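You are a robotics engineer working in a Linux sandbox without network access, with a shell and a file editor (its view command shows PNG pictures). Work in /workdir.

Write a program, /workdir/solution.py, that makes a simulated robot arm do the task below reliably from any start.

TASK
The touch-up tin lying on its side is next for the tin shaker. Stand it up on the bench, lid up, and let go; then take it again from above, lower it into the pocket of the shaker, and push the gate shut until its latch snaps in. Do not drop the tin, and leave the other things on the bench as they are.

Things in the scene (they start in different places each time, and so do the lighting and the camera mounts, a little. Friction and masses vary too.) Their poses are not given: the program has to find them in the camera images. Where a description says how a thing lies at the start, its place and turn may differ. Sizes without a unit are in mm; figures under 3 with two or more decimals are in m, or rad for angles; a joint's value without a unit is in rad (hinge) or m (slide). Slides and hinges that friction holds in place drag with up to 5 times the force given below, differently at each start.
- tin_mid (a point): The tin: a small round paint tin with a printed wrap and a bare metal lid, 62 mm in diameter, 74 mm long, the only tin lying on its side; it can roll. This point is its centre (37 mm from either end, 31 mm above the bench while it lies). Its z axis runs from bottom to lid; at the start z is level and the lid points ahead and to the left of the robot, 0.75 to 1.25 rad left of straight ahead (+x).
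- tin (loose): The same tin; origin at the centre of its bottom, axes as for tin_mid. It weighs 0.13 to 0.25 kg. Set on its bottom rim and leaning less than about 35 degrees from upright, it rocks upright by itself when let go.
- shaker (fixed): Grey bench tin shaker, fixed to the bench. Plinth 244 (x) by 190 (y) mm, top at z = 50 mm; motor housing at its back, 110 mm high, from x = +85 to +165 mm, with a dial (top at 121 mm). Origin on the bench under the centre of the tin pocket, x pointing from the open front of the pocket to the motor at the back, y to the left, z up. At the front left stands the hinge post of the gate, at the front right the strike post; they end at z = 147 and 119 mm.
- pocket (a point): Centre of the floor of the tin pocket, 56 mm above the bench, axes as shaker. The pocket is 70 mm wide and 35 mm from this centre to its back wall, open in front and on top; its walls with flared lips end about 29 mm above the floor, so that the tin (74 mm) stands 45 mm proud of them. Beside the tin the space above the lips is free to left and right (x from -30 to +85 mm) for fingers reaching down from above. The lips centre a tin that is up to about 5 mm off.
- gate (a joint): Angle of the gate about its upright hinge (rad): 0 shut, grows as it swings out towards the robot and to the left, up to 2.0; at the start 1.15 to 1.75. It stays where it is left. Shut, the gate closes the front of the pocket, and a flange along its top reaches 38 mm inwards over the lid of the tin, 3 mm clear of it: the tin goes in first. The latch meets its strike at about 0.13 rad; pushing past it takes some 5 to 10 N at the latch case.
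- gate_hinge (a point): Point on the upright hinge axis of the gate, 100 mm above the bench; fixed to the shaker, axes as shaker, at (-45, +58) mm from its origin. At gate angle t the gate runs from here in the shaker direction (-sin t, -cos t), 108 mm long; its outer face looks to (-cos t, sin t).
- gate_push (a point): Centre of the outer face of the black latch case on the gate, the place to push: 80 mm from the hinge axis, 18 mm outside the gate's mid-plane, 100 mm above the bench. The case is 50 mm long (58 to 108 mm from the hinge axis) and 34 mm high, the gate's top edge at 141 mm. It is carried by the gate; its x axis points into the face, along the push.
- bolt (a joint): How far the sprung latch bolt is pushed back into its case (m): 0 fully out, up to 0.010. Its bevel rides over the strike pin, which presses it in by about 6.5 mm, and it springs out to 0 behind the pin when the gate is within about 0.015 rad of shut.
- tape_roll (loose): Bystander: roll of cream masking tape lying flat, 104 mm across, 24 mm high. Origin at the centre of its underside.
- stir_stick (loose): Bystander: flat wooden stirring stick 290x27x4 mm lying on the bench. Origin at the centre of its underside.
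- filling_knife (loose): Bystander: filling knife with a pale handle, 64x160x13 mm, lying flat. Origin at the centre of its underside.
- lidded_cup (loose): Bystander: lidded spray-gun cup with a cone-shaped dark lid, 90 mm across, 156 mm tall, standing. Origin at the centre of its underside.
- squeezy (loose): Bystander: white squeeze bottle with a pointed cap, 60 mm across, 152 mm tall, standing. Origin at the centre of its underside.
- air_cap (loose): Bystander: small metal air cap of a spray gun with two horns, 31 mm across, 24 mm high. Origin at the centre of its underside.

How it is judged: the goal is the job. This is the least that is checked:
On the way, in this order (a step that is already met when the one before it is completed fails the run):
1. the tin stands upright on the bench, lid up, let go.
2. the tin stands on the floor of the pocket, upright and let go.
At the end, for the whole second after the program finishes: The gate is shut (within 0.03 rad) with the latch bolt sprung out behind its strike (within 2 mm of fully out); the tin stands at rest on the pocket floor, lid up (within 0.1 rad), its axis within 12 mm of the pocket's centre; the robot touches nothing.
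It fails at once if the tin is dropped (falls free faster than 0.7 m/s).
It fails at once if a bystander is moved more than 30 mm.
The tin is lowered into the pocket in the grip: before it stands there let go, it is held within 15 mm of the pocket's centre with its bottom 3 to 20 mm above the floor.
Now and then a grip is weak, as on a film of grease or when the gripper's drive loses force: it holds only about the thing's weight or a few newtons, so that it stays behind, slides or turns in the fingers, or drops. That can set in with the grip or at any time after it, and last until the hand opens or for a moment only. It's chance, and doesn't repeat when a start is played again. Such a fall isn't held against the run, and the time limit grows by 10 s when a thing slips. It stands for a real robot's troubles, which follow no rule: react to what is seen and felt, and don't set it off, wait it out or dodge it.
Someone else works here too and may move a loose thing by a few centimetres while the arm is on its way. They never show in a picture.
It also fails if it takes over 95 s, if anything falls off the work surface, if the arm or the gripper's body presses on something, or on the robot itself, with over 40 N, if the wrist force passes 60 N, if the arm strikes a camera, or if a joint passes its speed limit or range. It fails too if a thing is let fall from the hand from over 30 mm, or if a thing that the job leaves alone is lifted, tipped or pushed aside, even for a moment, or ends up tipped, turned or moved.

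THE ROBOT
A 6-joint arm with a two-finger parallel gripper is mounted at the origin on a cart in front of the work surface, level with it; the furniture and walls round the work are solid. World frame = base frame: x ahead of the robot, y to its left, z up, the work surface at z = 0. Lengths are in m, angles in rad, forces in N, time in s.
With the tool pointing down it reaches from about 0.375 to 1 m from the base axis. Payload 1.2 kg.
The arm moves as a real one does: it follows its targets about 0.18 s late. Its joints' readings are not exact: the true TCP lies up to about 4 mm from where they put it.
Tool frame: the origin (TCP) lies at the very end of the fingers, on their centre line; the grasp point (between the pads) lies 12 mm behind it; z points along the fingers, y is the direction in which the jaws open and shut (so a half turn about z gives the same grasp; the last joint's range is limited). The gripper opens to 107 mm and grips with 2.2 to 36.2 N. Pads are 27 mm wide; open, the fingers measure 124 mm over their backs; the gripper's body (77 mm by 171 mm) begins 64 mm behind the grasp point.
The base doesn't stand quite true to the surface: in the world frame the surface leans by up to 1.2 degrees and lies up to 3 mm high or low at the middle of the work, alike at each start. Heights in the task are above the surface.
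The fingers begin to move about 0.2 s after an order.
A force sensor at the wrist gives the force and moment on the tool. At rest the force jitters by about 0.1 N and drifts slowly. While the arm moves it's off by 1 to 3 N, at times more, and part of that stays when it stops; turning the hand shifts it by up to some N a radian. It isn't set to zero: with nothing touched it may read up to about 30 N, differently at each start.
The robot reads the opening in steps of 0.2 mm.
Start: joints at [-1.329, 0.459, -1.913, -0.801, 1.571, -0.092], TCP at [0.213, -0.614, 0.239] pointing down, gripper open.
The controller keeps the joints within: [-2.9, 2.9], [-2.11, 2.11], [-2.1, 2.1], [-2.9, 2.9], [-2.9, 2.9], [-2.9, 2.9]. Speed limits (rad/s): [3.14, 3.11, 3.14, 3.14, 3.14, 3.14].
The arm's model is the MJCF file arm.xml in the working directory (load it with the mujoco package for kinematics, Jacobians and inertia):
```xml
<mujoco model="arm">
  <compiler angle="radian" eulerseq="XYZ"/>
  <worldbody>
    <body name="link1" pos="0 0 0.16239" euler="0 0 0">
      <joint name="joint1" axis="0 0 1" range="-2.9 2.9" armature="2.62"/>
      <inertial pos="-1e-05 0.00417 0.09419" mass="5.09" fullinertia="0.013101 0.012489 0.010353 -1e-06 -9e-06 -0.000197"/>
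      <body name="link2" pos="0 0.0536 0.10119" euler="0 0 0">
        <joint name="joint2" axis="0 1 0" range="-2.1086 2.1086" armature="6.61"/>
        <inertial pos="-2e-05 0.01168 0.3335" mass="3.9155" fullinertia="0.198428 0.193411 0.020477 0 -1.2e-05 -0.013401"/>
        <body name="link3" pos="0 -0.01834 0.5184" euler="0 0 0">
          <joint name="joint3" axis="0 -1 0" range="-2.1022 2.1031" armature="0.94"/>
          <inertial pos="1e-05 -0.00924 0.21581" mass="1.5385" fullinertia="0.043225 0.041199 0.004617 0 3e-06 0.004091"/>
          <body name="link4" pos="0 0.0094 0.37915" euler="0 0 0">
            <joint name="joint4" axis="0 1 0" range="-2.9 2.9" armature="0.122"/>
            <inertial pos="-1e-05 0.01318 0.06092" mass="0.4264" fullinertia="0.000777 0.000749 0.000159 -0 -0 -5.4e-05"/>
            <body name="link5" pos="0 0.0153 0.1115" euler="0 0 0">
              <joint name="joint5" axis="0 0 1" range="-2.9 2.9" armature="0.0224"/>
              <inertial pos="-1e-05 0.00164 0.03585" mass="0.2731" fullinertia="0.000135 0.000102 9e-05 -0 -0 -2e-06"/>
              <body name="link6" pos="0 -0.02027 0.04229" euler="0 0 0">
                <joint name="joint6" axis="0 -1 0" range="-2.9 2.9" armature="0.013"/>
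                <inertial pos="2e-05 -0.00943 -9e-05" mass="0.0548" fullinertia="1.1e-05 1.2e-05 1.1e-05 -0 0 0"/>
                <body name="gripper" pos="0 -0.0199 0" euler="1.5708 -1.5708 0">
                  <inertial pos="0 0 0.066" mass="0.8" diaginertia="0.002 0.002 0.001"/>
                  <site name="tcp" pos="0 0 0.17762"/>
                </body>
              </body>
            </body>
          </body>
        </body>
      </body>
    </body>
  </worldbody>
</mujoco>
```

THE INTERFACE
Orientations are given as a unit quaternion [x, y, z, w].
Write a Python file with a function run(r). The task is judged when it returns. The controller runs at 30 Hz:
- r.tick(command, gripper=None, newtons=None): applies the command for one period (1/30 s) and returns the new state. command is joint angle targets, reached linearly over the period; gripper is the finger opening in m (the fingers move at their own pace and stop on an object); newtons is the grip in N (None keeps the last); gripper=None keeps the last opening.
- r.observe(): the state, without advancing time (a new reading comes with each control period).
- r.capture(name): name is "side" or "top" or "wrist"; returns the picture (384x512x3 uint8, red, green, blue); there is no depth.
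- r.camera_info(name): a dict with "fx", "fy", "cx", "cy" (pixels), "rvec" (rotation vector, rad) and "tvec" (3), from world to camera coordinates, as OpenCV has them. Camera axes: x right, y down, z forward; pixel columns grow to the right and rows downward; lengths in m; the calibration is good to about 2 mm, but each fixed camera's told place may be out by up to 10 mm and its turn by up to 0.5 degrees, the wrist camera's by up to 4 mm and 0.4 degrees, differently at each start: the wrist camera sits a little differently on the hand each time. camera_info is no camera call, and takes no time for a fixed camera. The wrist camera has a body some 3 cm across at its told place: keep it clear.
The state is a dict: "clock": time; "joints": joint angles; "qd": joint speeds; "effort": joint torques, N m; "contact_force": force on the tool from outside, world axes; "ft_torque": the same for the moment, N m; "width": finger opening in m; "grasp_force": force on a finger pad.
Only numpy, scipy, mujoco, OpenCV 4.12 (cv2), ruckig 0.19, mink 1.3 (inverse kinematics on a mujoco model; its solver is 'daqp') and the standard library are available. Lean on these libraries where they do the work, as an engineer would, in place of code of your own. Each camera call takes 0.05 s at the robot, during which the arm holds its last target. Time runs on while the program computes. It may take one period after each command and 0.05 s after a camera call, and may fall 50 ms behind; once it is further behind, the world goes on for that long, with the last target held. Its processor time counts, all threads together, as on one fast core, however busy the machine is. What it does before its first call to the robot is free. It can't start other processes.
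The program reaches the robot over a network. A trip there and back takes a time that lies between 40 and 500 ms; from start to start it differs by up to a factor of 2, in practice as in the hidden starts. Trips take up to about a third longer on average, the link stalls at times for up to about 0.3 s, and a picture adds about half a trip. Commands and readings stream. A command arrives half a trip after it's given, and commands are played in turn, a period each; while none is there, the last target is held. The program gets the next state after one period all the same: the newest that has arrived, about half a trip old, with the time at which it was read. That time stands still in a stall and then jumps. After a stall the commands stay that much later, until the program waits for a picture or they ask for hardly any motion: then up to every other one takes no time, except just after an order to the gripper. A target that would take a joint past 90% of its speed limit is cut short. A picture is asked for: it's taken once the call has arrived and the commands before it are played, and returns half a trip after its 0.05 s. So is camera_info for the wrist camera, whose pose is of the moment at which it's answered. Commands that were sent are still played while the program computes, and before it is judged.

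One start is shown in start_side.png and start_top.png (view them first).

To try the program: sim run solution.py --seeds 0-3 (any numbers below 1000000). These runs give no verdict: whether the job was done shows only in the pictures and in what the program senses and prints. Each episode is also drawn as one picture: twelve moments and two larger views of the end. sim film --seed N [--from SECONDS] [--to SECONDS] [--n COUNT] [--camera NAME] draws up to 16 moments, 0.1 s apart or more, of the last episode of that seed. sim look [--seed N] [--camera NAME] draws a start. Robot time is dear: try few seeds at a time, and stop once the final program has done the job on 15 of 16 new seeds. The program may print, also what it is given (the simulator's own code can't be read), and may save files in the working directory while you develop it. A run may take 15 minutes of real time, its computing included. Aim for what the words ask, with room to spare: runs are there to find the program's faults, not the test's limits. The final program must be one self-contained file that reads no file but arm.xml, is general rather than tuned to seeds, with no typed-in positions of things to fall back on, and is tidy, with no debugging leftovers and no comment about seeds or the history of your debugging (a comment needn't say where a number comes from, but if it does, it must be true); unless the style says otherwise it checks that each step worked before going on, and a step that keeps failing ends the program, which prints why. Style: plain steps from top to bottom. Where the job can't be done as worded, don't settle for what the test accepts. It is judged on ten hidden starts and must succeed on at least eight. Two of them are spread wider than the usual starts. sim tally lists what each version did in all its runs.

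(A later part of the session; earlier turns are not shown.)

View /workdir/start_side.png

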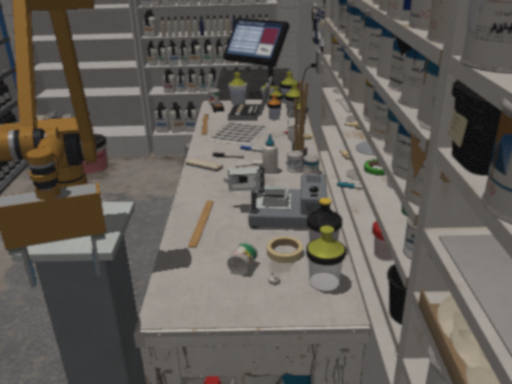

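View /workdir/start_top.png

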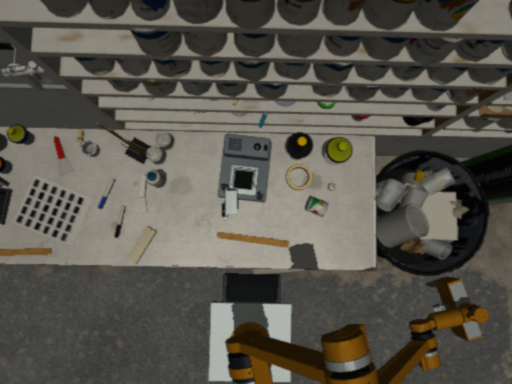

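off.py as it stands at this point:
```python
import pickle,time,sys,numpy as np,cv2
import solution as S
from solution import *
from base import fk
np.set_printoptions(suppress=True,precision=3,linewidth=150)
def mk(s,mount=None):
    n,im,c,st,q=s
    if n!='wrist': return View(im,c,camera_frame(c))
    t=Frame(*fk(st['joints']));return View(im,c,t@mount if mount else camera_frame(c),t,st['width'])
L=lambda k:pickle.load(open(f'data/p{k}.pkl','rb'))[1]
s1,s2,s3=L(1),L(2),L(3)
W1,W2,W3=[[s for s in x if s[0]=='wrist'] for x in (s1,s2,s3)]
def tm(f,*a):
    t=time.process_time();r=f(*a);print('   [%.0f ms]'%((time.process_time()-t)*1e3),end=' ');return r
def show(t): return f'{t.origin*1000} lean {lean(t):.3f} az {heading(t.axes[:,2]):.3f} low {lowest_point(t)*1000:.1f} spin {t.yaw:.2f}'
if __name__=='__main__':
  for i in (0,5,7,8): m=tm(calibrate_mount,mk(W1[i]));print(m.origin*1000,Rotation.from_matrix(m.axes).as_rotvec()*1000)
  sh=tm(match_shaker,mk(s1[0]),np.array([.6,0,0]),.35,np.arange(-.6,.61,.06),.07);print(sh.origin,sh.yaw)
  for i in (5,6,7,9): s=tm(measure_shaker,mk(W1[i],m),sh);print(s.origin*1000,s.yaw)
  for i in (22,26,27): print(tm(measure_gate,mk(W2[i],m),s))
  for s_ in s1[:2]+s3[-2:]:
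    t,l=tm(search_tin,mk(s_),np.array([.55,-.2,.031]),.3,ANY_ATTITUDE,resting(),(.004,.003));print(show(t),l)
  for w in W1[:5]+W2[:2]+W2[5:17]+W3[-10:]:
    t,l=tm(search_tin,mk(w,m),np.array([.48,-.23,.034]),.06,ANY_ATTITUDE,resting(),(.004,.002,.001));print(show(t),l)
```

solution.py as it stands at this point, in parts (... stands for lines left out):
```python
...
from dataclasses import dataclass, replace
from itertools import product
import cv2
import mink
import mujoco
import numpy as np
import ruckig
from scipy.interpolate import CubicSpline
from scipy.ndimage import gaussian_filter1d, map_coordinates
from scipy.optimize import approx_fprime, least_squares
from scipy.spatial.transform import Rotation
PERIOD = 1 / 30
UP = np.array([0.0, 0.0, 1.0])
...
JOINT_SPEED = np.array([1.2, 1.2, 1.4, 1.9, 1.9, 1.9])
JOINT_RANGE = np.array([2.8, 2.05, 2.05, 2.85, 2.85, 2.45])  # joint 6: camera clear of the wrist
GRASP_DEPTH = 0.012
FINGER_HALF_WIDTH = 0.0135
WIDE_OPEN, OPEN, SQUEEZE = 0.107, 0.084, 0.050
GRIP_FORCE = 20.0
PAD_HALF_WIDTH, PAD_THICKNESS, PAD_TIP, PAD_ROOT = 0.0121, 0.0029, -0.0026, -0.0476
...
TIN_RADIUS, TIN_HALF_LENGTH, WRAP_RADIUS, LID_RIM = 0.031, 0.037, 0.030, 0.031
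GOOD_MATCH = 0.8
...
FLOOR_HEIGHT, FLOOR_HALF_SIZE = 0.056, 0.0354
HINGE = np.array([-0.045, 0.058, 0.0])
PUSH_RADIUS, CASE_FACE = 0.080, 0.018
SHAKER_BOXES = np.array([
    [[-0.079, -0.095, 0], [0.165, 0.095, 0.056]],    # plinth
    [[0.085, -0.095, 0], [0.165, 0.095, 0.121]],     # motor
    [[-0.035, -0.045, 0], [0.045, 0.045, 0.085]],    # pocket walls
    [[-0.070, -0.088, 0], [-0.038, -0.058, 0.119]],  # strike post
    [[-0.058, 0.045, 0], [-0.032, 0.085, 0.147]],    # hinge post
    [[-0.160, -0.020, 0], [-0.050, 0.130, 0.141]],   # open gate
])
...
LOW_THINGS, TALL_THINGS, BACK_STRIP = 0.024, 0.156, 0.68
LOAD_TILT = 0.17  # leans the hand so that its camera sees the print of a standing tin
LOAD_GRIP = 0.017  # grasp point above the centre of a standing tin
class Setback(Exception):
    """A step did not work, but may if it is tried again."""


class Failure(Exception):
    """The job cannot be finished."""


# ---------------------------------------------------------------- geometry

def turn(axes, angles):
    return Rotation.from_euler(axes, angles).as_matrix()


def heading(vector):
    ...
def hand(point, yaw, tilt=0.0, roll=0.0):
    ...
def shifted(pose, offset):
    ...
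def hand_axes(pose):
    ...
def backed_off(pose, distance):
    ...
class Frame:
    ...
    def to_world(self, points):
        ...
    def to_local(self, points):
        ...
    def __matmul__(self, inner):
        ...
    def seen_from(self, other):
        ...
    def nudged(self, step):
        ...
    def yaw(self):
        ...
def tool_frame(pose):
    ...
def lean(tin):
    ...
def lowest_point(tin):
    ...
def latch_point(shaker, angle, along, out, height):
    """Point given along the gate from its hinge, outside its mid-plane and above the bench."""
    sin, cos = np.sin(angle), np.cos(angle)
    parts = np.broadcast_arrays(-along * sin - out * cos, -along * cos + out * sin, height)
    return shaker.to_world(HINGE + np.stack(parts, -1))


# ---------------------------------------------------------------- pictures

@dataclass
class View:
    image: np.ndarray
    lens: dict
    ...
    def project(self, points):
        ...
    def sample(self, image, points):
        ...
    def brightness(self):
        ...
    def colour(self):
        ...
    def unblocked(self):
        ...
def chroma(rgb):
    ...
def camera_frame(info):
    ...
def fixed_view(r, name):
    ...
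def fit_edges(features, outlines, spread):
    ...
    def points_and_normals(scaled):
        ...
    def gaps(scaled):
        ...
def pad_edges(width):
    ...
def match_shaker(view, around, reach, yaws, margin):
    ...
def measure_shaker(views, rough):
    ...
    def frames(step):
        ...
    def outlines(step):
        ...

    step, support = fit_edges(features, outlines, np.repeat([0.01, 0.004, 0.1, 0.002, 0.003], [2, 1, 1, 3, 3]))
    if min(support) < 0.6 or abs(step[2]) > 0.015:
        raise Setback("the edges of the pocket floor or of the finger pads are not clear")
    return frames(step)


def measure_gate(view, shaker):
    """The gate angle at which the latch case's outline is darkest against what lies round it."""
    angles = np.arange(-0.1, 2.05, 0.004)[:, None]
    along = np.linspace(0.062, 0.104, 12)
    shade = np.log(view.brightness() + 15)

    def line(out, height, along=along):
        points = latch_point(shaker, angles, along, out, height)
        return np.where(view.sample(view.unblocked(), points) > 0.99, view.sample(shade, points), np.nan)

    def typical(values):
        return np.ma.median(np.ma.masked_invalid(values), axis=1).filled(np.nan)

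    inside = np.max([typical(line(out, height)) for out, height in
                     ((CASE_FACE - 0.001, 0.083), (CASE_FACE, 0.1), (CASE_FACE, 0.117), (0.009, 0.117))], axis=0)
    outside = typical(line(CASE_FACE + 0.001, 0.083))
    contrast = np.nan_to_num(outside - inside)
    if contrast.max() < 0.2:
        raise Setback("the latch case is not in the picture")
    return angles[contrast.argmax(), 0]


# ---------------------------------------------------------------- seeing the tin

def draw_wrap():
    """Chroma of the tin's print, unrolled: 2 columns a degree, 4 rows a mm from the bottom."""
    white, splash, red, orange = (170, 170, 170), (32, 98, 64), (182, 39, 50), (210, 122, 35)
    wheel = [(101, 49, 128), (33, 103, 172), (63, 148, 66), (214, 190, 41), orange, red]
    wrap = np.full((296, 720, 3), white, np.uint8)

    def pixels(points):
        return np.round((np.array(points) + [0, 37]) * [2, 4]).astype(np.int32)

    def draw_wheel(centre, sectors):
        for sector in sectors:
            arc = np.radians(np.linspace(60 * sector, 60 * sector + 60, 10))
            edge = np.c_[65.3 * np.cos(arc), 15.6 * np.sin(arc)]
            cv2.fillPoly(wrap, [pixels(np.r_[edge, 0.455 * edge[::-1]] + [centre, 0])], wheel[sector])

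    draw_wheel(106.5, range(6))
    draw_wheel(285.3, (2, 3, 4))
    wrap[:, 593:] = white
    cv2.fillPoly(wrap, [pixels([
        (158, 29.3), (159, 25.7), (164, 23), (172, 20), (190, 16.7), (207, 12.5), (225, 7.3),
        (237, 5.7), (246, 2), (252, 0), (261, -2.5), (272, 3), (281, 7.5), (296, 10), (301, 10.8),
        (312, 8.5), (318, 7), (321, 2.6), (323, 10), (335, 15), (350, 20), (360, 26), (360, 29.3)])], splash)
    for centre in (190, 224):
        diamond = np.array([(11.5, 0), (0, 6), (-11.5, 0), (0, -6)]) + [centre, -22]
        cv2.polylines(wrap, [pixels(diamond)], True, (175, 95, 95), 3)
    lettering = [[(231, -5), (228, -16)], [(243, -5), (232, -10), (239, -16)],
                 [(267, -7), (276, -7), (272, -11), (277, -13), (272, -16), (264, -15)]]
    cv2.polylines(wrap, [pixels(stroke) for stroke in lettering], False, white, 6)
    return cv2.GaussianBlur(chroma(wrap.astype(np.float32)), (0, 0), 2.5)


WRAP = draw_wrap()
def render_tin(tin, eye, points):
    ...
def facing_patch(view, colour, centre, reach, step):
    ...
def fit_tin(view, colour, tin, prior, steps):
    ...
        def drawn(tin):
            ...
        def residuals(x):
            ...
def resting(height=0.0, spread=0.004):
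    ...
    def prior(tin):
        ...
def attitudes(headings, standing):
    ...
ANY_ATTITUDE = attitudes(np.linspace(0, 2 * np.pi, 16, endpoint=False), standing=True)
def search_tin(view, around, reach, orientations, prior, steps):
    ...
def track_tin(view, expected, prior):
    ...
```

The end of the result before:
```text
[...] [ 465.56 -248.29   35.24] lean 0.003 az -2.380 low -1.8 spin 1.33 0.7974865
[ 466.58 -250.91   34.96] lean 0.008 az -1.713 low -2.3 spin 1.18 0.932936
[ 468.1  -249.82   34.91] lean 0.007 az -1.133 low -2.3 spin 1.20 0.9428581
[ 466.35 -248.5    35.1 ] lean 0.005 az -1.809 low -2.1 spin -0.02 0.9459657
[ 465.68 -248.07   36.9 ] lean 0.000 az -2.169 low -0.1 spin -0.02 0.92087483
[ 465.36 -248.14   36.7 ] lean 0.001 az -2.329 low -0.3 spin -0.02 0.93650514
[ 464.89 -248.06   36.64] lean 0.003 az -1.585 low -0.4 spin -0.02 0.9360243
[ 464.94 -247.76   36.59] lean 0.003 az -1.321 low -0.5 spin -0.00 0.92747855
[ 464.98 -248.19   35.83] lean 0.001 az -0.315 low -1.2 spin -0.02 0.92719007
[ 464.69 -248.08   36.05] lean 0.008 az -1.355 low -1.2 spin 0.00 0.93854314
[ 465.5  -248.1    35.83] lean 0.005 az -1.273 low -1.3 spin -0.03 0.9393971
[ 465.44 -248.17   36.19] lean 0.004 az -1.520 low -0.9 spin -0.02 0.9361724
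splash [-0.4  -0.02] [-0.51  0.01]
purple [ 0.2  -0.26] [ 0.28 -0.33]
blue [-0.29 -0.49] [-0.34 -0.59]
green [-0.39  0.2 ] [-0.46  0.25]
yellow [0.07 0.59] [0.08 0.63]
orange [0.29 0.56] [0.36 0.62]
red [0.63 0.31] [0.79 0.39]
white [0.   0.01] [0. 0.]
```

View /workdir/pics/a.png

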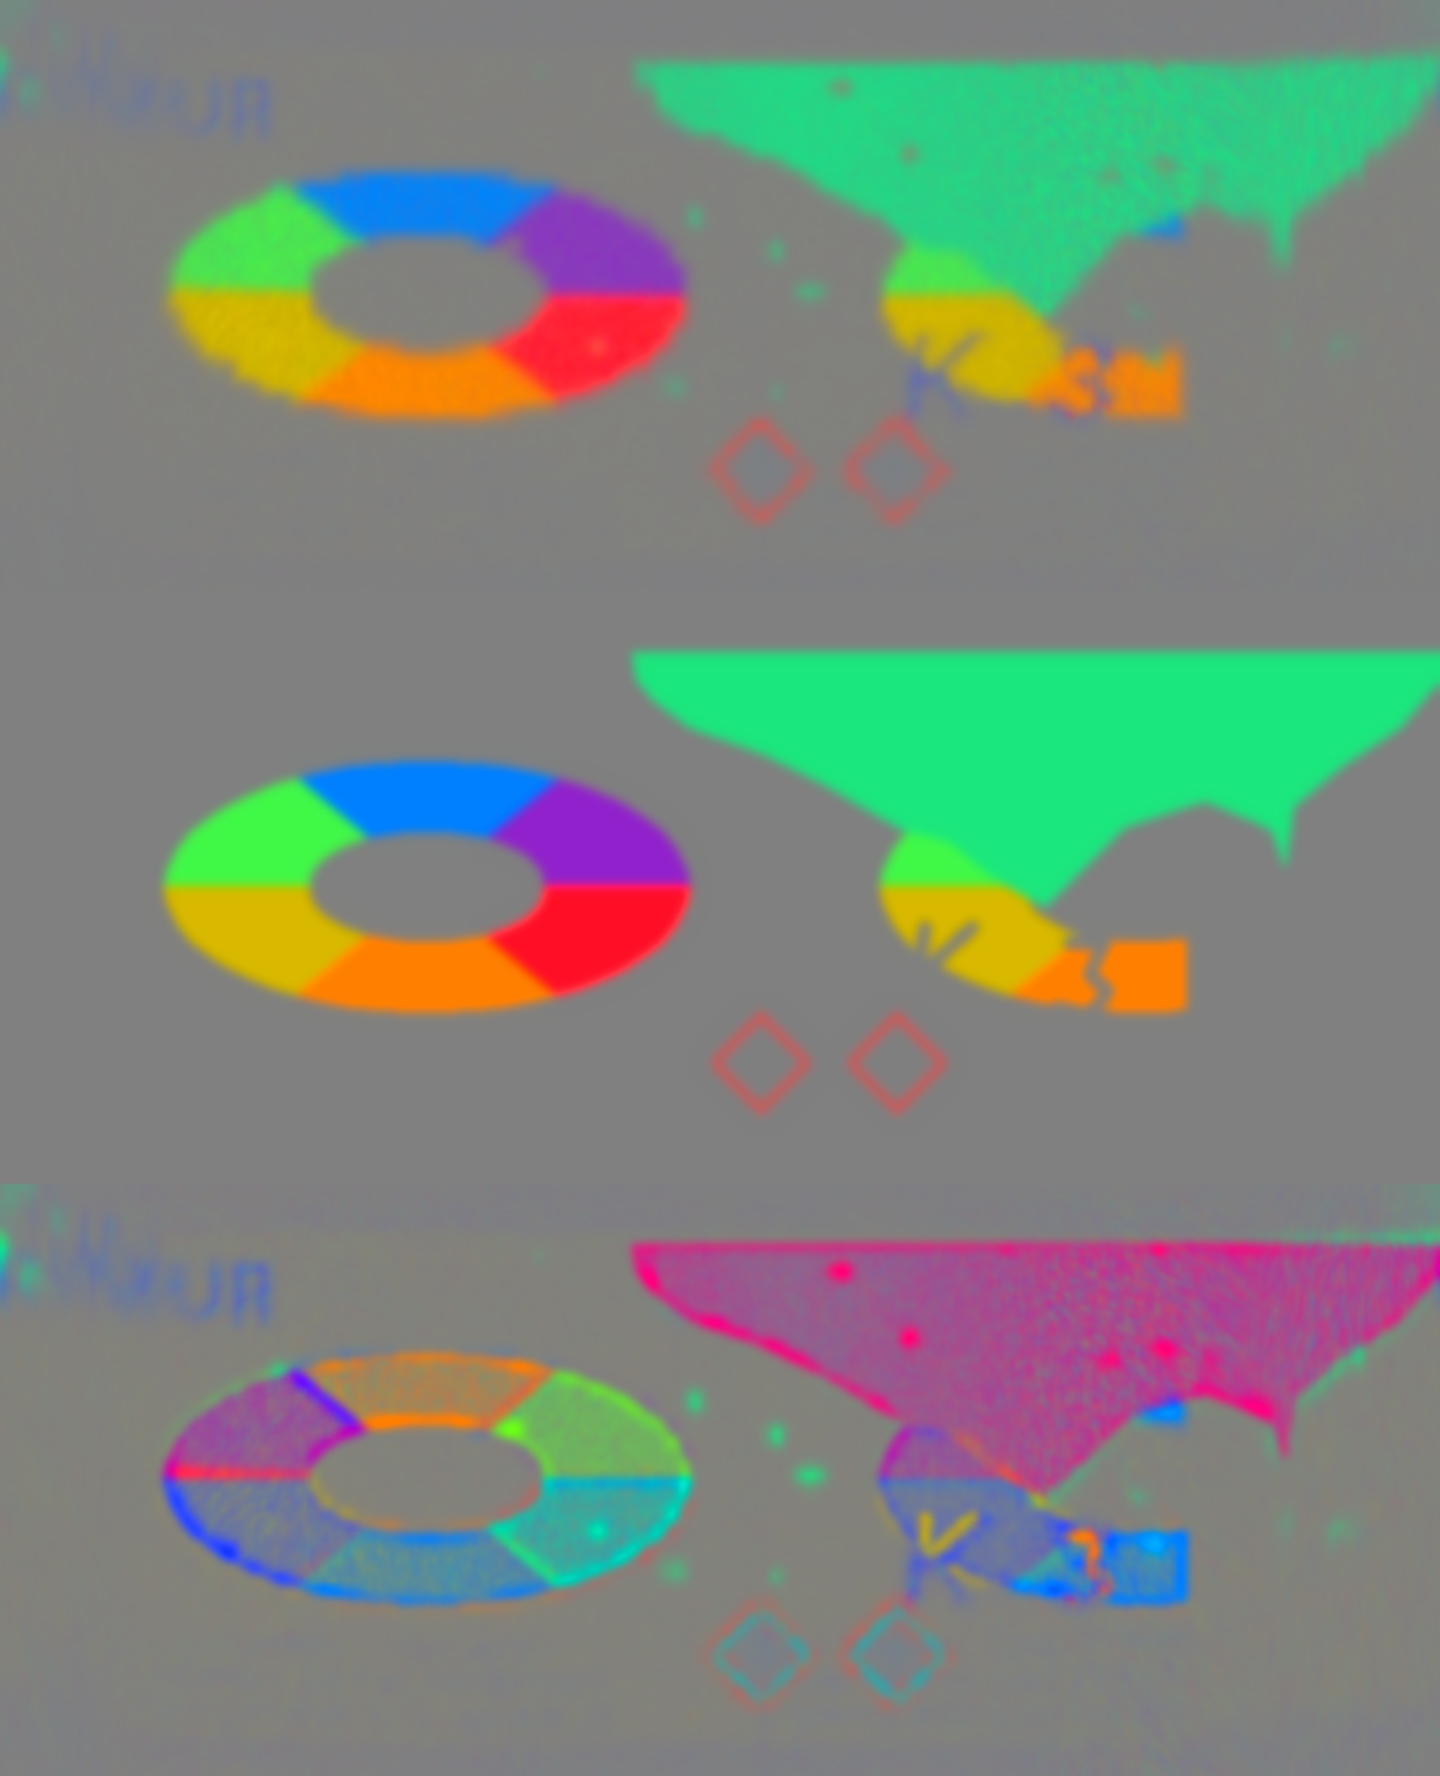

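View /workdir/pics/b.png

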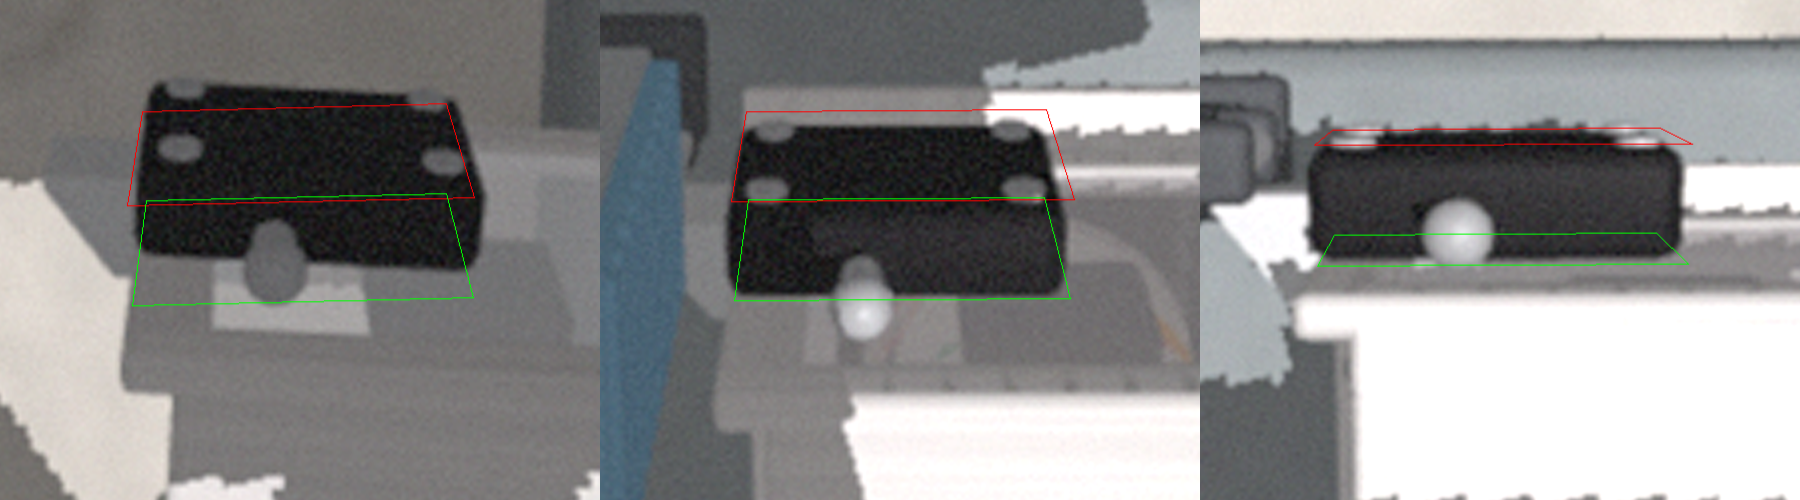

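```bash
cd /workdir; python - <<'E'
s=open('solution.py').read()
s=s.replace("chroma(wrap.astype(np.float32)), (0, 0), 2.5)","chroma(wrap.astype(np.float32) + 16), (0, 0), 2.5)")
a=s.index("def measure_gate");b=s.index("# ---------------------------------------------------------------- seeing the tin")
s=s[:a]+'''def measure_gate(view, shaker):
    """The gate angle at which the latch case's outline is darkest against what lies round it."""
    angles = np.arange(-0.15, 2.1, 0.003)[:, None]
    along = np.linspace(0.063, 0.103, 15)
    shade = np.log(view.brightness() + 15)

    def line(out, height):
        points = latch_point(shaker, angles, along, out, height)
        return np.median(view.sample(shade, points), axis=1), view.sample(view.unblocked(), points).mean(axis=1)

    (behind, top, face, bottom, below), clear = zip(*(line(*place) for place in (
        (0.0015, 0.117), (0.004, 0.117), (0.017, 0.108), (0.015, 0.083), (0.0185, 0.083))))
    contrast = behind + below - top - bottom + np.minimum(behind, below) - np.max([top, face, bottom], axis=0)
    contrast = gaussian_filter1d(contrast * (np.min(clear, axis=0) > 0.9), 3)
    if contrast.max() < 0.6:
        raise Setback("the latch case is not in the picture")
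    return angles[contrast.argmax(), 0]


'''+s[b:]
s+='''

def gripped(view):
    """Prior for a tin between the pads: they centre it and keep its axis square to the jaws."""
    def prior(tin):
        held = tin.seen_from(view.tool)
        return np.array([held.origin[1] / 0.0005, held.axes[1, 2] / 0.01])
    return prior


# ---------------------------------------------------------------- the arm

class Kinematics:
    """The arm with its wrist folded inwards, which reaches down close to the base."""

    def __init__(self):
        self.configuration = mink.Configuration(mujoco.MjModel.from_xml_path("arm.xml"))
        self.task = mink.FrameTask("tcp", "site", position_cost=1.0, orientation_cost=0.3)

    def tool(self, joints):
        self.configuration.update(joints)
        site = self.configuration.data.site("tcp")
        return Frame(site.xpos.copy(), site.xmat.reshape(3, 3).copy())

    def solve(self, pose, near=None):
        if near is None:
            bearing = heading(pose)
            near = np.array([bearing, 1.0, -1.3, 2.4, -np.pi / 2, bearing + np.pi - pose[3]])
        goal = tool_frame(pose)
        self.task.set_target(mink.SE3.from_rotation_and_translation(mink.SO3.from_matrix(goal.axes), goal.origin))
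        self.configuration.update(near)
        for _ in range(30):
            if np.linalg.norm(self.task.compute_error(self.configuration)) < 2e-5:
                if np.all(np.abs(self.configuration.q) < JOINT_RANGE):
                    return self.configuration.q.copy()
                break
            step = mink.solve_ik(self.configuration, [self.task], 1.0, "daqp", damping=1e-6, limits=[])
            self.configuration.integrate_inplace(step, min(1.0, 0.4 / np.abs(step).max()))
        raise Setback(f"the hand cannot reach {pose.round(2)}")

    def clearance(self, poses, shaker):
        """Least room round the hand and wrist at these successive poses; -1 if out of reach."""
        fingers = list(product((-0.014, 0.014), (-0.052, 0.052), (0, -0.035)))
        body = list(product((-0.039, 0.039), (-0.086, -0.04, 0, 0.04, 0.086), (-0.076, -0.135)))
        camera_and_wrist = [(0.071, 0, -0.158), (0, 0, -0.198), (0, 0, -0.245)]
        link4 = [(0, 0.03, 0), (0, -0.03, 0), (0, -0.08, 0), (0, 0.015, 0.08)]
        radii = np.repeat([0, 0.026, 0.031], [len(fingers + body), len(camera_and_wrist), len(link4)])
        room, joints = np.inf, None
        for pose in poses:
            try:
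                joints = self.solve(pose, joints)
            except Setback:
                return -1.0
            link = self.configuration.data.body("link4")
            points = np.r_[tool_frame(pose).to_world(fingers + body + camera_and_wrist),
                           Frame(link.xpos, link.xmat.reshape(3, 3)).to_world(link4)]
            local = shaker.to_local(points)[:, None]
            outside = np.maximum(SHAKER_BOXES[:, 0] - local, local - SHAKER_BOXES[:, 1])
            to_shaker = np.linalg.norm(outside.clip(0), axis=2).min(axis=1)
            to_tall = np.hypot((BACK_STRIP - points[:, 0]).clip(0), (points[:, 2] - TALL_THINGS).clip(0))
            to_low = points[:, 2] - np.where(np.arange(len(points)) < len(fingers), -0.005, LOW_THINGS)
            room = min(room, (np.min([to_shaker, to_tall, to_low], axis=0) - radii).min())
        return room


class Arm:
    def __init__(self, r):
        self.kinematics = Kinematics()
        self.r = r
        self.state = r.observe()
        self.joints = np.array(self.state["joints"])  # last commanded
        self.pose = None  # last commanded hand pose
        self.lens = r.camera_info("wrist")
        self.mount = camera_frame(self.lens).seen_from(self.tool())

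    def tool(self):
        return self.kinematics.tool(self.state["joints"])

    def force(self):
        return np.array(self.state["contact_force"])

    def holds_tin(self):
        return abs(self.state["width"] - 2 * TIN_RADIUS) < 0.004

    def wait(self, seconds):
        for _ in range(round(seconds / PERIOD)):
            self.state = self.r.tick(self.joints)

    def wait_until(self, condition, seconds):
        for _ in range(round(seconds / PERIOD)):
            self.wait(PERIOD)
            if condition():
                break

    def settle(self):
        goal = self.kinematics.tool(self.joints).origin
        self.wait_until(lambda: np.linalg.norm(self.tool().origin - goal) < 0.001
                        and np.abs(self.state["qd"]).max() < 0.012, 1.5)

    def order_fingers(self, width):
        self.state = self.r.tick(self.joints, gripper=width, newtons=GRIP_FORCE)

    def set_fingers(self, width):
        self.order_fingers(width)
        self.wait_until(lambda: abs(self.state["width"] - width) < 0.002, 2.0)
        if abs(self.state["width"] - width) > 0.004:
            raise Setback("the fingers are blocked")

    def grip(self):
        self.order_fingers(SQUEEZE)
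        self.wait_until(lambda: self.state["width"] < 2 * TIN_RADIUS + 0.003, 2.0)
        self.wait(0.25)
        if not self.holds_tin():
            raise Setback("the fingers did not close on the tin")

    def look(self):
        self.settle()
        image = self.r.capture("wrist")
        self.wait(PERIOD)
        tool = self.tool()
        return View(image, self.lens, tool @ self.mount, tool, self.state["width"])

    def follow(self, joints, poses, speed, stop=None):
        """Run along a path within the speed limits. Returns False if `stop` cut it short."""
        spans = np.maximum(np.linalg.norm(np.diff(poses[:, :3], axis=0), axis=1) / speed,
                           (np.abs(np.diff(joints, axis=0)) / JOINT_SPEED).max(axis=1)) + 1e-6
        knots = np.r_[0, np.cumsum(spans)]
        path = CubicSpline(knots, np.c_[joints, poses])
        ramp = 0.15 + speed
        request, timing = ruckig.InputParameter(1), ruckig.Trajectory(1)
        request.current_position, request.target_position = [0.0], [knots[-1]]
        request.max_velocity, request.max_acceleration, request.max_jerk = [1.0], [1 / ramp], [8 / ramp]
        ruckig.Ruckig(1).calculate(request, timing)
        for time in np.arange(PERIOD, timing.duration + PERIOD, PERIOD):
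            self.joints, self.pose = np.split(path(timing.at_time(min(time, timing.duration))[0][0]), 2)
            self.wait(PERIOD)
            if stop is not None and stop():
                return False
        return True

    def fold_wrist(self, pose):
        """Swing from the start to a pose with the wrist folded inwards."""
        self.follow(np.linspace(self.joints, self.kinematics.solve(pose), 4), np.tile(pose, (4, 1)), 0.3)

    def move(self, *waypoints, speed=0.3, stop=None):
        """Move along straight lines through hand poses, rounding the corners by about 1 cm."""
        corners = np.array([self.pose, *waypoints])
        legs = np.linalg.norm(np.diff(corners, axis=0) * np.repeat([1, 0.08], 3), axis=1) + 1e-6
        marks = np.r_[0, np.cumsum(legs)]
        samples = np.linspace(0, marks[-1], int(marks[-1] / 0.008) + 4)
        poses = np.stack([np.interp(samples, marks, column) for column in corners.T], axis=1)
        for _ in range(4):
            poses[1:-1] = (poses[:-2] + 2 * poses[1:-1] + poses[2:]) / 4
        joints = [self.joints]
        for pose in poses[1:]:
            joints.append(self.kinematics.solve(pose, joints[-1]))
        return self.follow(np.array(joints), poses, speed, stop)

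    def feel(self, *waypoints, speed, limit):
        """Move until the force changes by `limit`, then ease off. Returns whether it did."""
        before, trail = self.force(), [self.pose]

        def touched():
            trail.append(self.pose)
            return np.linalg.norm(self.force() - before) > limit

        if self.move(*waypoints, speed=speed, stop=touched):
            goal = tool_frame(self.pose).origin
            self.wait_until(lambda: touched() or np.linalg.norm(self.tool().origin - goal) < 0.0005, 0.9)
            if not touched():
                return False
        reached = self.tool().origin
        self.move(min(trail, key=lambda pose: np.linalg.norm(tool_frame(pose).origin - reached)), speed=0.1)
        return True

    def raised(self, height):
        """The present pose, but no lower than this."""
        return shifted(self.pose, max(height - self.pose[2], 0) * UP)

    def travel(self, pose, height):
        """Move to a pose, crossing the bench with the grasp point at this height or above."""
        self.move(self.raised(height), shifted(pose, max(height - pose[2], 0) * UP), pose)


# ---------------------------------------------------------------- finding things

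def facing(point):
    """Yaw at which the wrist camera is on the robot's side of the hand."""
    return heading(point) + np.pi


def yaw_near(point, direction):
    """The direction as a yaw that the wrist can take over this point."""
    return heading(point) + (direction - heading(point)) % (2 * np.pi)


def safe_height(shaker, *points):
    """Height of the grasp point for moving between the points with the empty hand."""
    return 0.19 if max(shaker.to_local(point[:3])[1] for point in points) > -0.17 else 0.115


def spot_tin(r, cameras, around, reach, orientations):
    """The tin, roughly, from the fixed camera that shows it best."""
    tin, likeness = max((search_tin(fixed_view(r, name), around, reach, orientations, resting(), (0.004,))
                         for name in cameras), key=lambda fit: fit[1])
    if likeness < GOOD_MATCH - 0.1:
        raise Setback("the fixed cameras do not show the tin")
    return tin


def see_tin(view, shaker, expected):
    """The tin at rest, where it is expected or else anywhere close by; None if it is not there."""
    def prior(tin):
        return resting(shaker.origin[2] + FLOOR_HEIGHT if on_shaker(shaker, tin) else 0.0)(tin)

    tin = track_tin(view, expected, prior)
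    if tin is None:
        tin, likeness = search_tin(view, expected.origin, 0.09, ANY_ATTITUDE, resting(0.02, 0.03), (0.004, 0.002))
        if likeness < GOOD_MATCH:
            return None
        tin = track_tin(view, tin, prior) or tin
    return tin


def on_shaker(shaker, tin):
    local = shaker.to_local(tin.origin)[:2]
    return np.all(local > SHAKER_BOXES[0, 0, :2]) and np.all(local < SHAKER_BOXES[0, 1, :2])


def is_upright(tin):
    return lean(tin) < 0.1


def in_pocket(shaker, tin):
    x, y, z = shaker.to_local(tin.origin)
    return is_upright(tin) and np.hypot(x, y) < 0.009 and abs(z - FLOOR_HEIGHT - TIN_HALF_LENGTH) < 0.008


def find_tin_again(arm, shaker, last_seen):
    """Open the hand, back away and look for the tin: with the wrist camera, then the fixed ones."""
    def look_over(tin):
        yaw = facing(tin.origin)
        pose = backed_off(hand(tin.origin, yaw, 0.45), 0.17)
        arm.travel(pose, 0.19)
        return see_tin(arm.look(), shaker, tin)

    arm.set_fingers(OPEN)
    arm.move(shifted(backed_off(arm.pose, 0.05), 0.02 * UP))
    tin = look_over(last_seen)
    if tin is None:
        aside = turn("z", -1.1) @ [0.5, 0, 0.25]
        arm.travel(hand(aside, facing(aside)), 0.19)
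        tin = look_over(spot_tin(arm.r, ("top", "side"), last_seen.origin * [1, 1, 0] + 0.034 * UP, 0.28, ANY_ATTITUDE))
    if tin is None:
        raise Setback("the wrist camera does not show the tin")
    return tin


def survey_shaker(arm, rough):
    """Measure the shaker and the camera's mount from two heights above the pocket."""
    views = []
    for height in (0.27, 0.19):
        arm.move(hand(rough.to_world([-0.005, 0, height]), rough.yaw + np.pi, LOAD_TILT))
        views.append(arm.look())
    shaker, arm.mount = measure_shaker(views, rough)
    return shaker


# ---------------------------------------------------------------- handling the tin

def take_tin(arm, shaker, tin, plan):
    """Hover, look again until the tin is where the plan has it, and grip it.

    plan(tin) gives hand poses, the first of them the grasp. Returns the tin and those poses.
    """
    arm.order_fingers(OPEN)
    poses = plan(tin)
    for _ in range(4):
        hover = backed_off(poses[0], 0.08)
        if np.linalg.norm(hover[:2] - arm.pose[:2]) < 0.05 and not on_shaker(shaker, tin):
            arm.move(hover)
        else:
            arm.travel(hover, safe_height(shaker, arm.pose, hover))
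        seen = see_tin(arm.look(), shaker, tin)
        if seen is None or abs(lean(seen) - lean(tin)) > 0.6:
            raise Setback("the tin is not as it was last seen")
        tin, before, poses = seen, poses[0], plan(seen)
        if np.all(np.abs(poses[0] - before) < np.repeat([0.015, 0.25], 3)):
            break
    else:
        raise Setback("the tin does not stay in one place")
    if arm.feel(backed_off(poses[0], 0.06), poses[0], speed=0.07, limit=9):
        raise Setback("the fingers met something on the way to the tin")
    arm.grip()
    return tin, poses


def see_in_hand(arm, held):
    """Where the tin is in the hand now. It was last at `held`, in the tool frame."""
    view = arm.look()
    if not arm.holds_tin():
        raise Setback("the tin slipped out of the fingers")
    expected = view.tool @ held
    tin = track_tin(view, expected, gripped(view))
    if tin is None:
        swings = [expected.nudged(np.r_[drop * -UP, angle * view.tool.axes[:, 1]])
                  for drop, angle in product((0.005, 0.02), np.linspace(-1.2, 1.2, 7))]
        colour = view.colour()
        best, _ = max((fit_tin(view, colour, swing, gripped(view), (0.006, 0.004)) for swing in swings),
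                      key=lambda fit: fit[1])
        tin = track_tin(view, best, gripped(view))
    if tin is None:
        raise Setback("the tin cannot be made out in the fingers")
    return tin.seen_from(view.tool)


def carry(arm, held, *waypoints, speed=0.3):
    """Move with the tin in the hand, then look at how it is held."""
    if not arm.move(*waypoints, speed=speed, stop=lambda: not arm.holds_tin()):
        raise Setback("the tin slipped out of the fingers")
    return see_in_hand(arm, held)


def lower_until_touch(arm, held, surface):
    """Lower the tin on to a surface at about this height. Returns how far above it it stopped."""
    def gap(tool):
        return lowest_point(tool @ held) - surface

    near = shifted(arm.pose, min(0.004 - gap(tool_frame(arm.pose)), 0) * UP)
    if not arm.feel(near, speed=0.035, limit=6):
        arm.feel(shifted(near, -0.011 * UP), speed=0.007, limit=3)
    return gap(tool_frame(arm.pose))


def put_down(arm, held, surface):
    """Lower the tin until it touches and let go. Returns where it is left."""
    lower_until_touch(arm, held, surface)
    arm.set_fingers(OPEN)
    return tool_frame(arm.pose) @ held


def lift(arm, tin, rise):
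    """Lift the gripped tin. If it slides or turns in the fingers, put it back for a new grip."""
    before = tin.seen_from(tool_frame(arm.pose))
    held = carry(arm, before, shifted(arm.pose, rise * UP), speed=0.15)
    slide = np.linalg.norm((held.origin - before.origin)[[0, 2]])
    if slide > 0.009 or held.axes[:, 2] @ before.axes[:, 2] < np.cos(0.2):
        put_down(arm, held, lowest_point(tin))
        raise Setback("the tin shifted in the fingers")
    return held


def roomiest(arm, shaker, options):
    """The first list of poses with ample room round the hand, or else the best; and its room."""
    best = None, -np.inf
    for poses in options:
        room = arm.kinematics.clearance(poses, shaker)
        if room > best[1] + 0.002:
            best = poses, room
        if room > 0.011:
            break
    return best


def plan_standing(arm, shaker, tin):
    """Poses for gripping the lying tin from its lid's side and for holding it upright, or None.

    The hand leans towards the lid to grip, and a quarter turn later leans the other way.
    """
    yaw = yaw_near(tin.origin, heading(tin.axes[:, 2]))
    centre = tin.origin + 0.003 * tin.axes[:, 2]
    grasps = ([hand(centre, yaw, tilt, roll)] for tilt, roll in product((0.5, 0.42, 0.34, 0.26), (0, -0.13, 0.13)))
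    (grasp,), grasp_room = roomiest(arm, shaker, grasps)
    uprights = (hand([*centre[:2], 0.040], heading(centre) + side, grasp[4] - np.pi / 2 + slack)
                for slack, side in product((0, 0.1, 0.2), (1.0, 0.9, 0.8, 1.1)))
    swing, swing_room = roomiest(arm, shaker, (np.linspace(shifted(grasp, 0.025 * UP), end, 5) for end in uprights))
    return (grasp, swing[-1]) if min(grasp_room, swing_room) > 0.005 else None


def stand_up(arm, shaker, tin):
    """Grip the lying tin, turn it lid up, set it down and let go. Returns the standing tin."""
    def plan(tin):
        poses = plan_standing(arm, shaker, tin)
        if poses is None:
            raise Setback("there is no room to stand the tin up where it lies")
        return poses

    tin, (_, upright) = take_tin(arm, shaker, tin, plan)
    held = lift(arm, tin, 0.032)
    held = carry(arm, held, hand(arm.pose[:3], *upright[3:]))
    tin = put_down(arm, held, lowest_point(tin))
    arm.move(shifted(backed_off(arm.pose, 0.06), 0.03 * UP))
    tin = see_tin(arm.look(), shaker, tin)
    if tin is None or not is_upright(tin):
        raise Setback("the tin did not stay upright")
    arm.move(arm.raised(0.125), hand(tin.origin + 0.1 * UP, heading(tin.origin) + 1.4))
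    return tin


def lay_clear(arm, shaker, tin, place):
    """Take the lying tin from above and lay it at a free place, turned so that it is easy to stand up."""
    def plan(tin):
        lid = heading(tin.axes[:, 2])
        grasps = ([hand(tin.origin + shallow * UP, yaw_near(tin.origin, lid + flip), tilt)]
                  for shallow, tilt, flip in product((0, 0.005), (0, 0.2, -0.2), (0, np.pi)))
        poses, room = roomiest(arm, shaker, grasps)
        if room < 0.002:
            raise Failure("the tin lies where the hand cannot get at it")
        return poses

    tin, (grasp,) = take_tin(arm, shaker, tin, plan)
    held = lift(arm, tin, 0.18 - grasp[2] if on_shaker(shaker, tin) else 0.035)
    flipped = np.cos(grasp[3] - heading(tin.axes[:, 2])) < 0
    over = hand([*place[:2], arm.pose[2]], heading(place) + 1.7 + np.pi * flipped, grasp[4])
    held = carry(arm, held, over, hand([*place[:2], 0.06], *over[3:]))
    tin = put_down(arm, held, 0.0)
    arm.move(backed_off(arm.pose, 0.08))
    return tin


def load_pocket(arm, shaker, tin):
    """Grip the standing tin from above, lower it into the pocket and let go."""
    square = shaker.yaw + np.pi

    def plan(tin):
        point = tin.origin + LOAD_GRIP * tin.axes[:, 2]
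        yaws = yaw_near(point, square) + np.array([0, -0.5, 0.5, -1, 1, -1.5, 1.5])
        poses, room = roomiest(arm, shaker, ([hand(point, yaw, LOAD_TILT)] for yaw in yaws))
        if room < 0.002:
            raise Failure("the tin stands where the hand cannot get at it")
        return poses

    def tin_at(x, y, bottom, tilt=LOAD_TILT):
        pose = hand(shaker.to_world([x, y, bottom + TIN_HALF_LENGTH]), square, tilt)
        return shifted(pose, pose[:3] - tool_frame(pose).to_world(held.origin))

    tin, _ = take_tin(arm, shaker, tin, plan)
    held = lift(arm, tin, 0.045 if on_shaker(shaker, tin) else 0.035)

    # Stay low over the bench, then come in from the right between the strike post and the motor.
    route = [tin_at(0, 0, 0.100)]
    x, y, _ = shaker.to_local(tin.origin)
    if y < -0.2:
        route = [tin_at(min(x, -0.06), -0.2, 0.040), tin_at(-0.03, -0.16, 0.100), tin_at(0.015, -0.115, 0.102),
                 tin_at(0.015, -0.04, 0.102)] + route
    elif np.hypot(x, y) > 0.02:
        route = [arm.raised(0.21), tin_at(0, 0, 0.155)] + route
    held = carry(arm, held, *route)

    # Hold the tin plumb over the pocket's centre, and lower it.
    lid = shaker.axes.T @ (tool_frame(arm.pose) @ held).axes[:, 2]
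    arm.move(tin_at(0, 0, 0.096, LOAD_TILT + np.clip(np.arcsin(lid[0]), -0.15, 0.08)), speed=0.1)
    arm.settle()
    floor = shaker.origin[2] + FLOOR_HEIGHT
    if lower_until_touch(arm, held, floor) > 0.006:
        held = see_in_hand(arm, held)
        if lowest_point(arm.tool() @ held) > floor + 0.006:
            held = carry(arm, held, tin_at(0, 0, 0.100), speed=0.1)
            arm.move(tin_at(0, 0, 0.096), speed=0.1)
            if lower_until_touch(arm, held, floor) > 0.006:
                raise Failure("the tin does not go down into the pocket")
    arm.set_fingers(OPEN)
    tin = tool_frame(arm.pose) @ held
    arm.move(arm.raised(0.16), hand(shaker.to_world([-0.04, 0, 0.19]), square, LOAD_TILT))
    tin = see_tin(arm.look(), shaker, tin)
    if tin is None or not in_pocket(shaker, tin):
        raise Setback("the tin does not stand in the pocket")


# ---------------------------------------------------------------- the gate

def shut_gate(arm, shaker):
    """Push the latch case round with the closed fingers until the gate is hard against its stop."""
    def finger_at(angle, gap=0.0, height=0.107):
        point = latch_point(shaker, angle, PUSH_RADIUS, CASE_FACE + FINGER_HALF_WIDTH + gap, height)
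        return hand(point, shaker.yaw + np.pi - 0.7 * angle)

    def gate_angle_from(angle):
        arm.travel(finger_at(angle, -0.01, 0.2), 0.19)
        return measure_gate(arm.look(), shaker)

    arm.order_fingers(WIDE_OPEN)
    angle = gate_angle_from(1.5)
    for _ in range(3):
        arm.order_fingers(0.0)
        arm.move(finger_at(angle, 0.018, 0.19))
        arm.set_fingers(0.0)
        if arm.feel(finger_at(angle, 0.018), speed=0.1, limit=9):
            raise Setback("the fingers met something beside the gate")
        sweep = np.linspace(angle, min(angle, 0.2), 20)
        if arm.feel(*map(finger_at, sweep), speed=0.06, limit=20):
            raise Setback("the gate is blocked")
        arm.feel(finger_at(0.0), finger_at(0.0, -0.008), speed=0.012, limit=18)
        arm.move(finger_at(0.0, 0.018), finger_at(0.0, 0.018, 0.19))
        arm.order_fingers(WIDE_OPEN)
        angle = gate_angle_from(0.0)
        if angle < 0.03:
            return
    raise Failure(f"the gate stays open by {angle:.2f} rad")


# ---------------------------------------------------------------- the job

def retried(step, tries=3):
    for _ in range(tries):
        try:
            return step()
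        except Setback as setback:
            print(f"Setback: {setback}.")
            reason = setback
    raise Failure(reason)


def do_job(arm):
    # 1. Find the shaker and the tin from above.
    middle = np.array([0.55, 0.0, TIN_RADIUS])
    rough = retried(lambda: match_shaker(fixed_view(arm.r, "top"), middle, 0.35, np.arange(-0.7, 0.71, 0.05), 0.07))
    lying = attitudes(np.linspace(0.6, 1.4, 4), standing=False)
    tin = retried(lambda: spot_tin(arm.r, ["top"], middle - [0, 0.25, 0], 0.27, lying))
    free_place = tin.origin

    # 2. Measure the pocket with the wrist camera.
    arm.fold_wrist(hand(rough.to_world([-0.06, -0.05, 0.28]), rough.yaw + np.pi, LOAD_TILT))
    shaker = retried(lambda: survey_shaker(arm, rough))

    # 3. Stand the tin up and load it. After a setback, find it again and go on from how it is.
    for attempt in range(6):
        try:
            if attempt:
                tin = find_tin_again(arm, shaker, tin)
            if lean(tin) > 2.4:
                raise Failure("the tin has landed lid down")
            if lean(tin) > 0.6:
                if on_shaker(shaker, tin) or plan_standing(arm, shaker, tin) is None:
                    tin = lay_clear(arm, shaker, tin, free_place)
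                tin = stand_up(arm, shaker, tin)
            load_pocket(arm, shaker, tin)
            break
        except Setback as setback:
            print(f"Setback: {setback}.")
            tin = Frame(np.r_[arm.tool().origin[:2], TIN_HALF_LENGTH], tin.axes)
    else:
        raise Failure("the tin could not be loaded")

    # 4. Shut the gate.
    retried(lambda: shut_gate(arm, shaker), tries=2)


def run(r):
    try:
        do_job(Arm(r))
        print("Done: the tin stands in the pocket and the gate is latched.")
    except Failure as failure:
        print(f"Stopped: {failure}.")
'''
open('solution.py','w').write(s)
E
cat > t.py <<'E'
from off import *
sh=match_shaker(mk(s1[0]),np.array([.6,0,0]),.35,np.arange(-.6,.61,.06),.07)
s,m=measure_shaker([mk(W1[i]) for i in (5,7)],sh)
for i in (22,26,27): print(measure_gate(mk(W2[i],m),s))
class A: kinematics=Kinematics()
for sp in ([.62,.05,0],):
 for yaw_s in (-.25,):
  s=Frame(np.array(sp),turn('z',yaw_s))
  for x in (.38,.44,.5,.56,.61):
    for y in (-.13,-.2,-.3,-.42):
      out=[]
      for az in (.6,.75,1.,1.25,1.4):
        t=Frame(np.array([x,y,.031]),turn('ZYZ',[az,np.pi/2,0]));t0=time.time();p=plan_standing(A,s,t)
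        out.append('   --------------   ' if p is None else '%.2f %5.2f %.1f %.1f'%(p[0][4],p[0][5],p[1][3]-heading(t.origin),p[1][4]-p[0][4]+np.pi/2)+' %3d'%((time.time()-t0)*1e3))
      print(x,y,' | '.join(out))
E
OMP_NUM_THREADS=1 python t.py
```

```text
1.6020000000000016
-0.002999999999999864
0.015000000000000152
0.38 -0.13 0.50  0.00 1.0 0.0   2 | 0.50  0.00 1.0 0.0   1 | 0.50  0.00 1.0 0.0   1 | 0.50  0.00 1.0 0.0   1 | 0.50  0.00 1.0 0.0   1
0.38 -0.2 0.50  0.00 1.0 0.0   1 | 0.50  0.00 1.0 0.0   1 | 0.50  0.00 1.0 0.0   1 | 0.50  0.00 1.0 0.0   1 | 0.50  0.00 1.0 0.0   1
0.38 -0.3 0.50  0.00 1.0 0.0   1 | 0.50  0.00 1.0 0.0   1 | 0.50  0.00 1.0 0.0   2 | 0.50  0.00 1.0 0.0   1 | 0.50  0.00 1.0 0.0   1
0.38 -0.42 0.50  0.00 1.0 0.0   1 | 0.50  0.00 1.0 0.0   1 | 0.50  0.00 1.0 0.0   1 | 0.50  0.00 1.0 0.0   1 | 0.50  0.00 1.0 0.0   1
0.44 -0.13 0.34  0.00 1.0 0.2  14 | 0.34  0.00 1.0 0.2  13 | 0.34  0.00 1.0 0.2  14 | 0.50  0.00 1.0 0.0   1 | 0.50  0.00 1.0 0.0   1
0.44 -0.2 0.42 -0.13 1.0 0.1   8 | 0.50 -0.13 1.0 0.0   1 | 0.50  0.00 1.0 0.0   1 | 0.50  0.00 1.0 0.0   1 | 0.50  0.00 1.0 0.0   1
0.44 -0.3 0.50 -0.13 1.0 0.0   1 | 0.50  0.00 1.0 0.0   1 | 0.50  0.00 1.0 0.0   1 | 0.50  0.00 1.0 0.0   1 | 0.50  0.00 1.0 0.0   1
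0.44 -0.42 0.50  0.00 1.0 0.0   1 | 0.50  0.00 1.0 0.0   1 | 0.50  0.00 1.0 0.0   1 | 0.50  0.00 1.0 0.0   1 | 0.50  0.00 1.0 0.0   1
0.5 -0.13 0.34 -0.13 1.0 0.2  14 | 0.26  0.00 1.0 0.2  19 | 0.26  0.00 1.0 0.2  19 | 0.26  0.00 1.0 0.2  20 | 0.34 -0.13 1.0 0.2  15
0.5 -0.2 0.34 -0.13 1.0 0.2  14 | 0.42 -0.13 1.0 0.1   8 | 0.50 -0.13 1.0 0.0   1 | 0.50  0.00 1.0 0.0   1 | 0.50  0.00 1.0 0.0   1
0.5 -0.3 0.42 -0.13 1.0 0.1   8 | 0.50 -0.13 1.0 0.0   1 | 0.50  0.00 1.0 0.0   1 | 0.50  0.00 1.0 0.0   1 | 0.50  0.00 1.0 0.0   1
0.5 -0.42 0.50 -0.13 1.0 0.0   1 | 0.50 -0.13 1.0 0.0   1 | 0.50  0.00 1.0 0.0   1 | 0.50  0.00 1.0 0.0   1 | 0.50  0.00 1.0 0.0   1
0.56 -0.13    --------------    | 0.26  0.00 1.0 0.2  19 | 0.34 -0.13 1.0 0.2  14 | 0.34  0.00 1.0 0.2  14 | 0.26  0.00 1.0 0.2  19
0.56 -0.2 0.26 -0.13 1.0 0.2  19 | 0.34 -0.13 1.0 0.2  14 | 0.34 -0.13 1.0 0.2  14 | 0.50 -0.13 1.0 0.0   1 | 0.50  0.00 1.0 0.0   1
0.56 -0.3 0.26 -0.13 1.0 0.2  20 | 0.34 -0.13 1.0 0.2  15 | 0.34 -0.13 1.0 0.2  14 | 0.50 -0.13 1.0 0.0   1 | 0.50  0.00 1.0 0.0   1
0.56 -0.42 0.26 -0.13 1.0 0.2  25 | 0.34 -0.13 1.0 0.2  17 | 0.34 -0.13 1.0 0.2  15 | 0.50 -0.13 1.0 0.0   2 | 0.50  0.00 1.0 0.0   1
0.61 -0.13    --------------    |    --------------    |    --------------    |    --------------    |    --------------   
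0.61 -0.2    --------------    |    --------------    |    --------------    |    --------------    |    --------------   
0.61 -0.3    --------------    |    --------------    |    --------------    |    --------------    |    --------------   
0.61 -0.42    --------------    |    --------------    |    --------------    |    --------------    |    --------------
```

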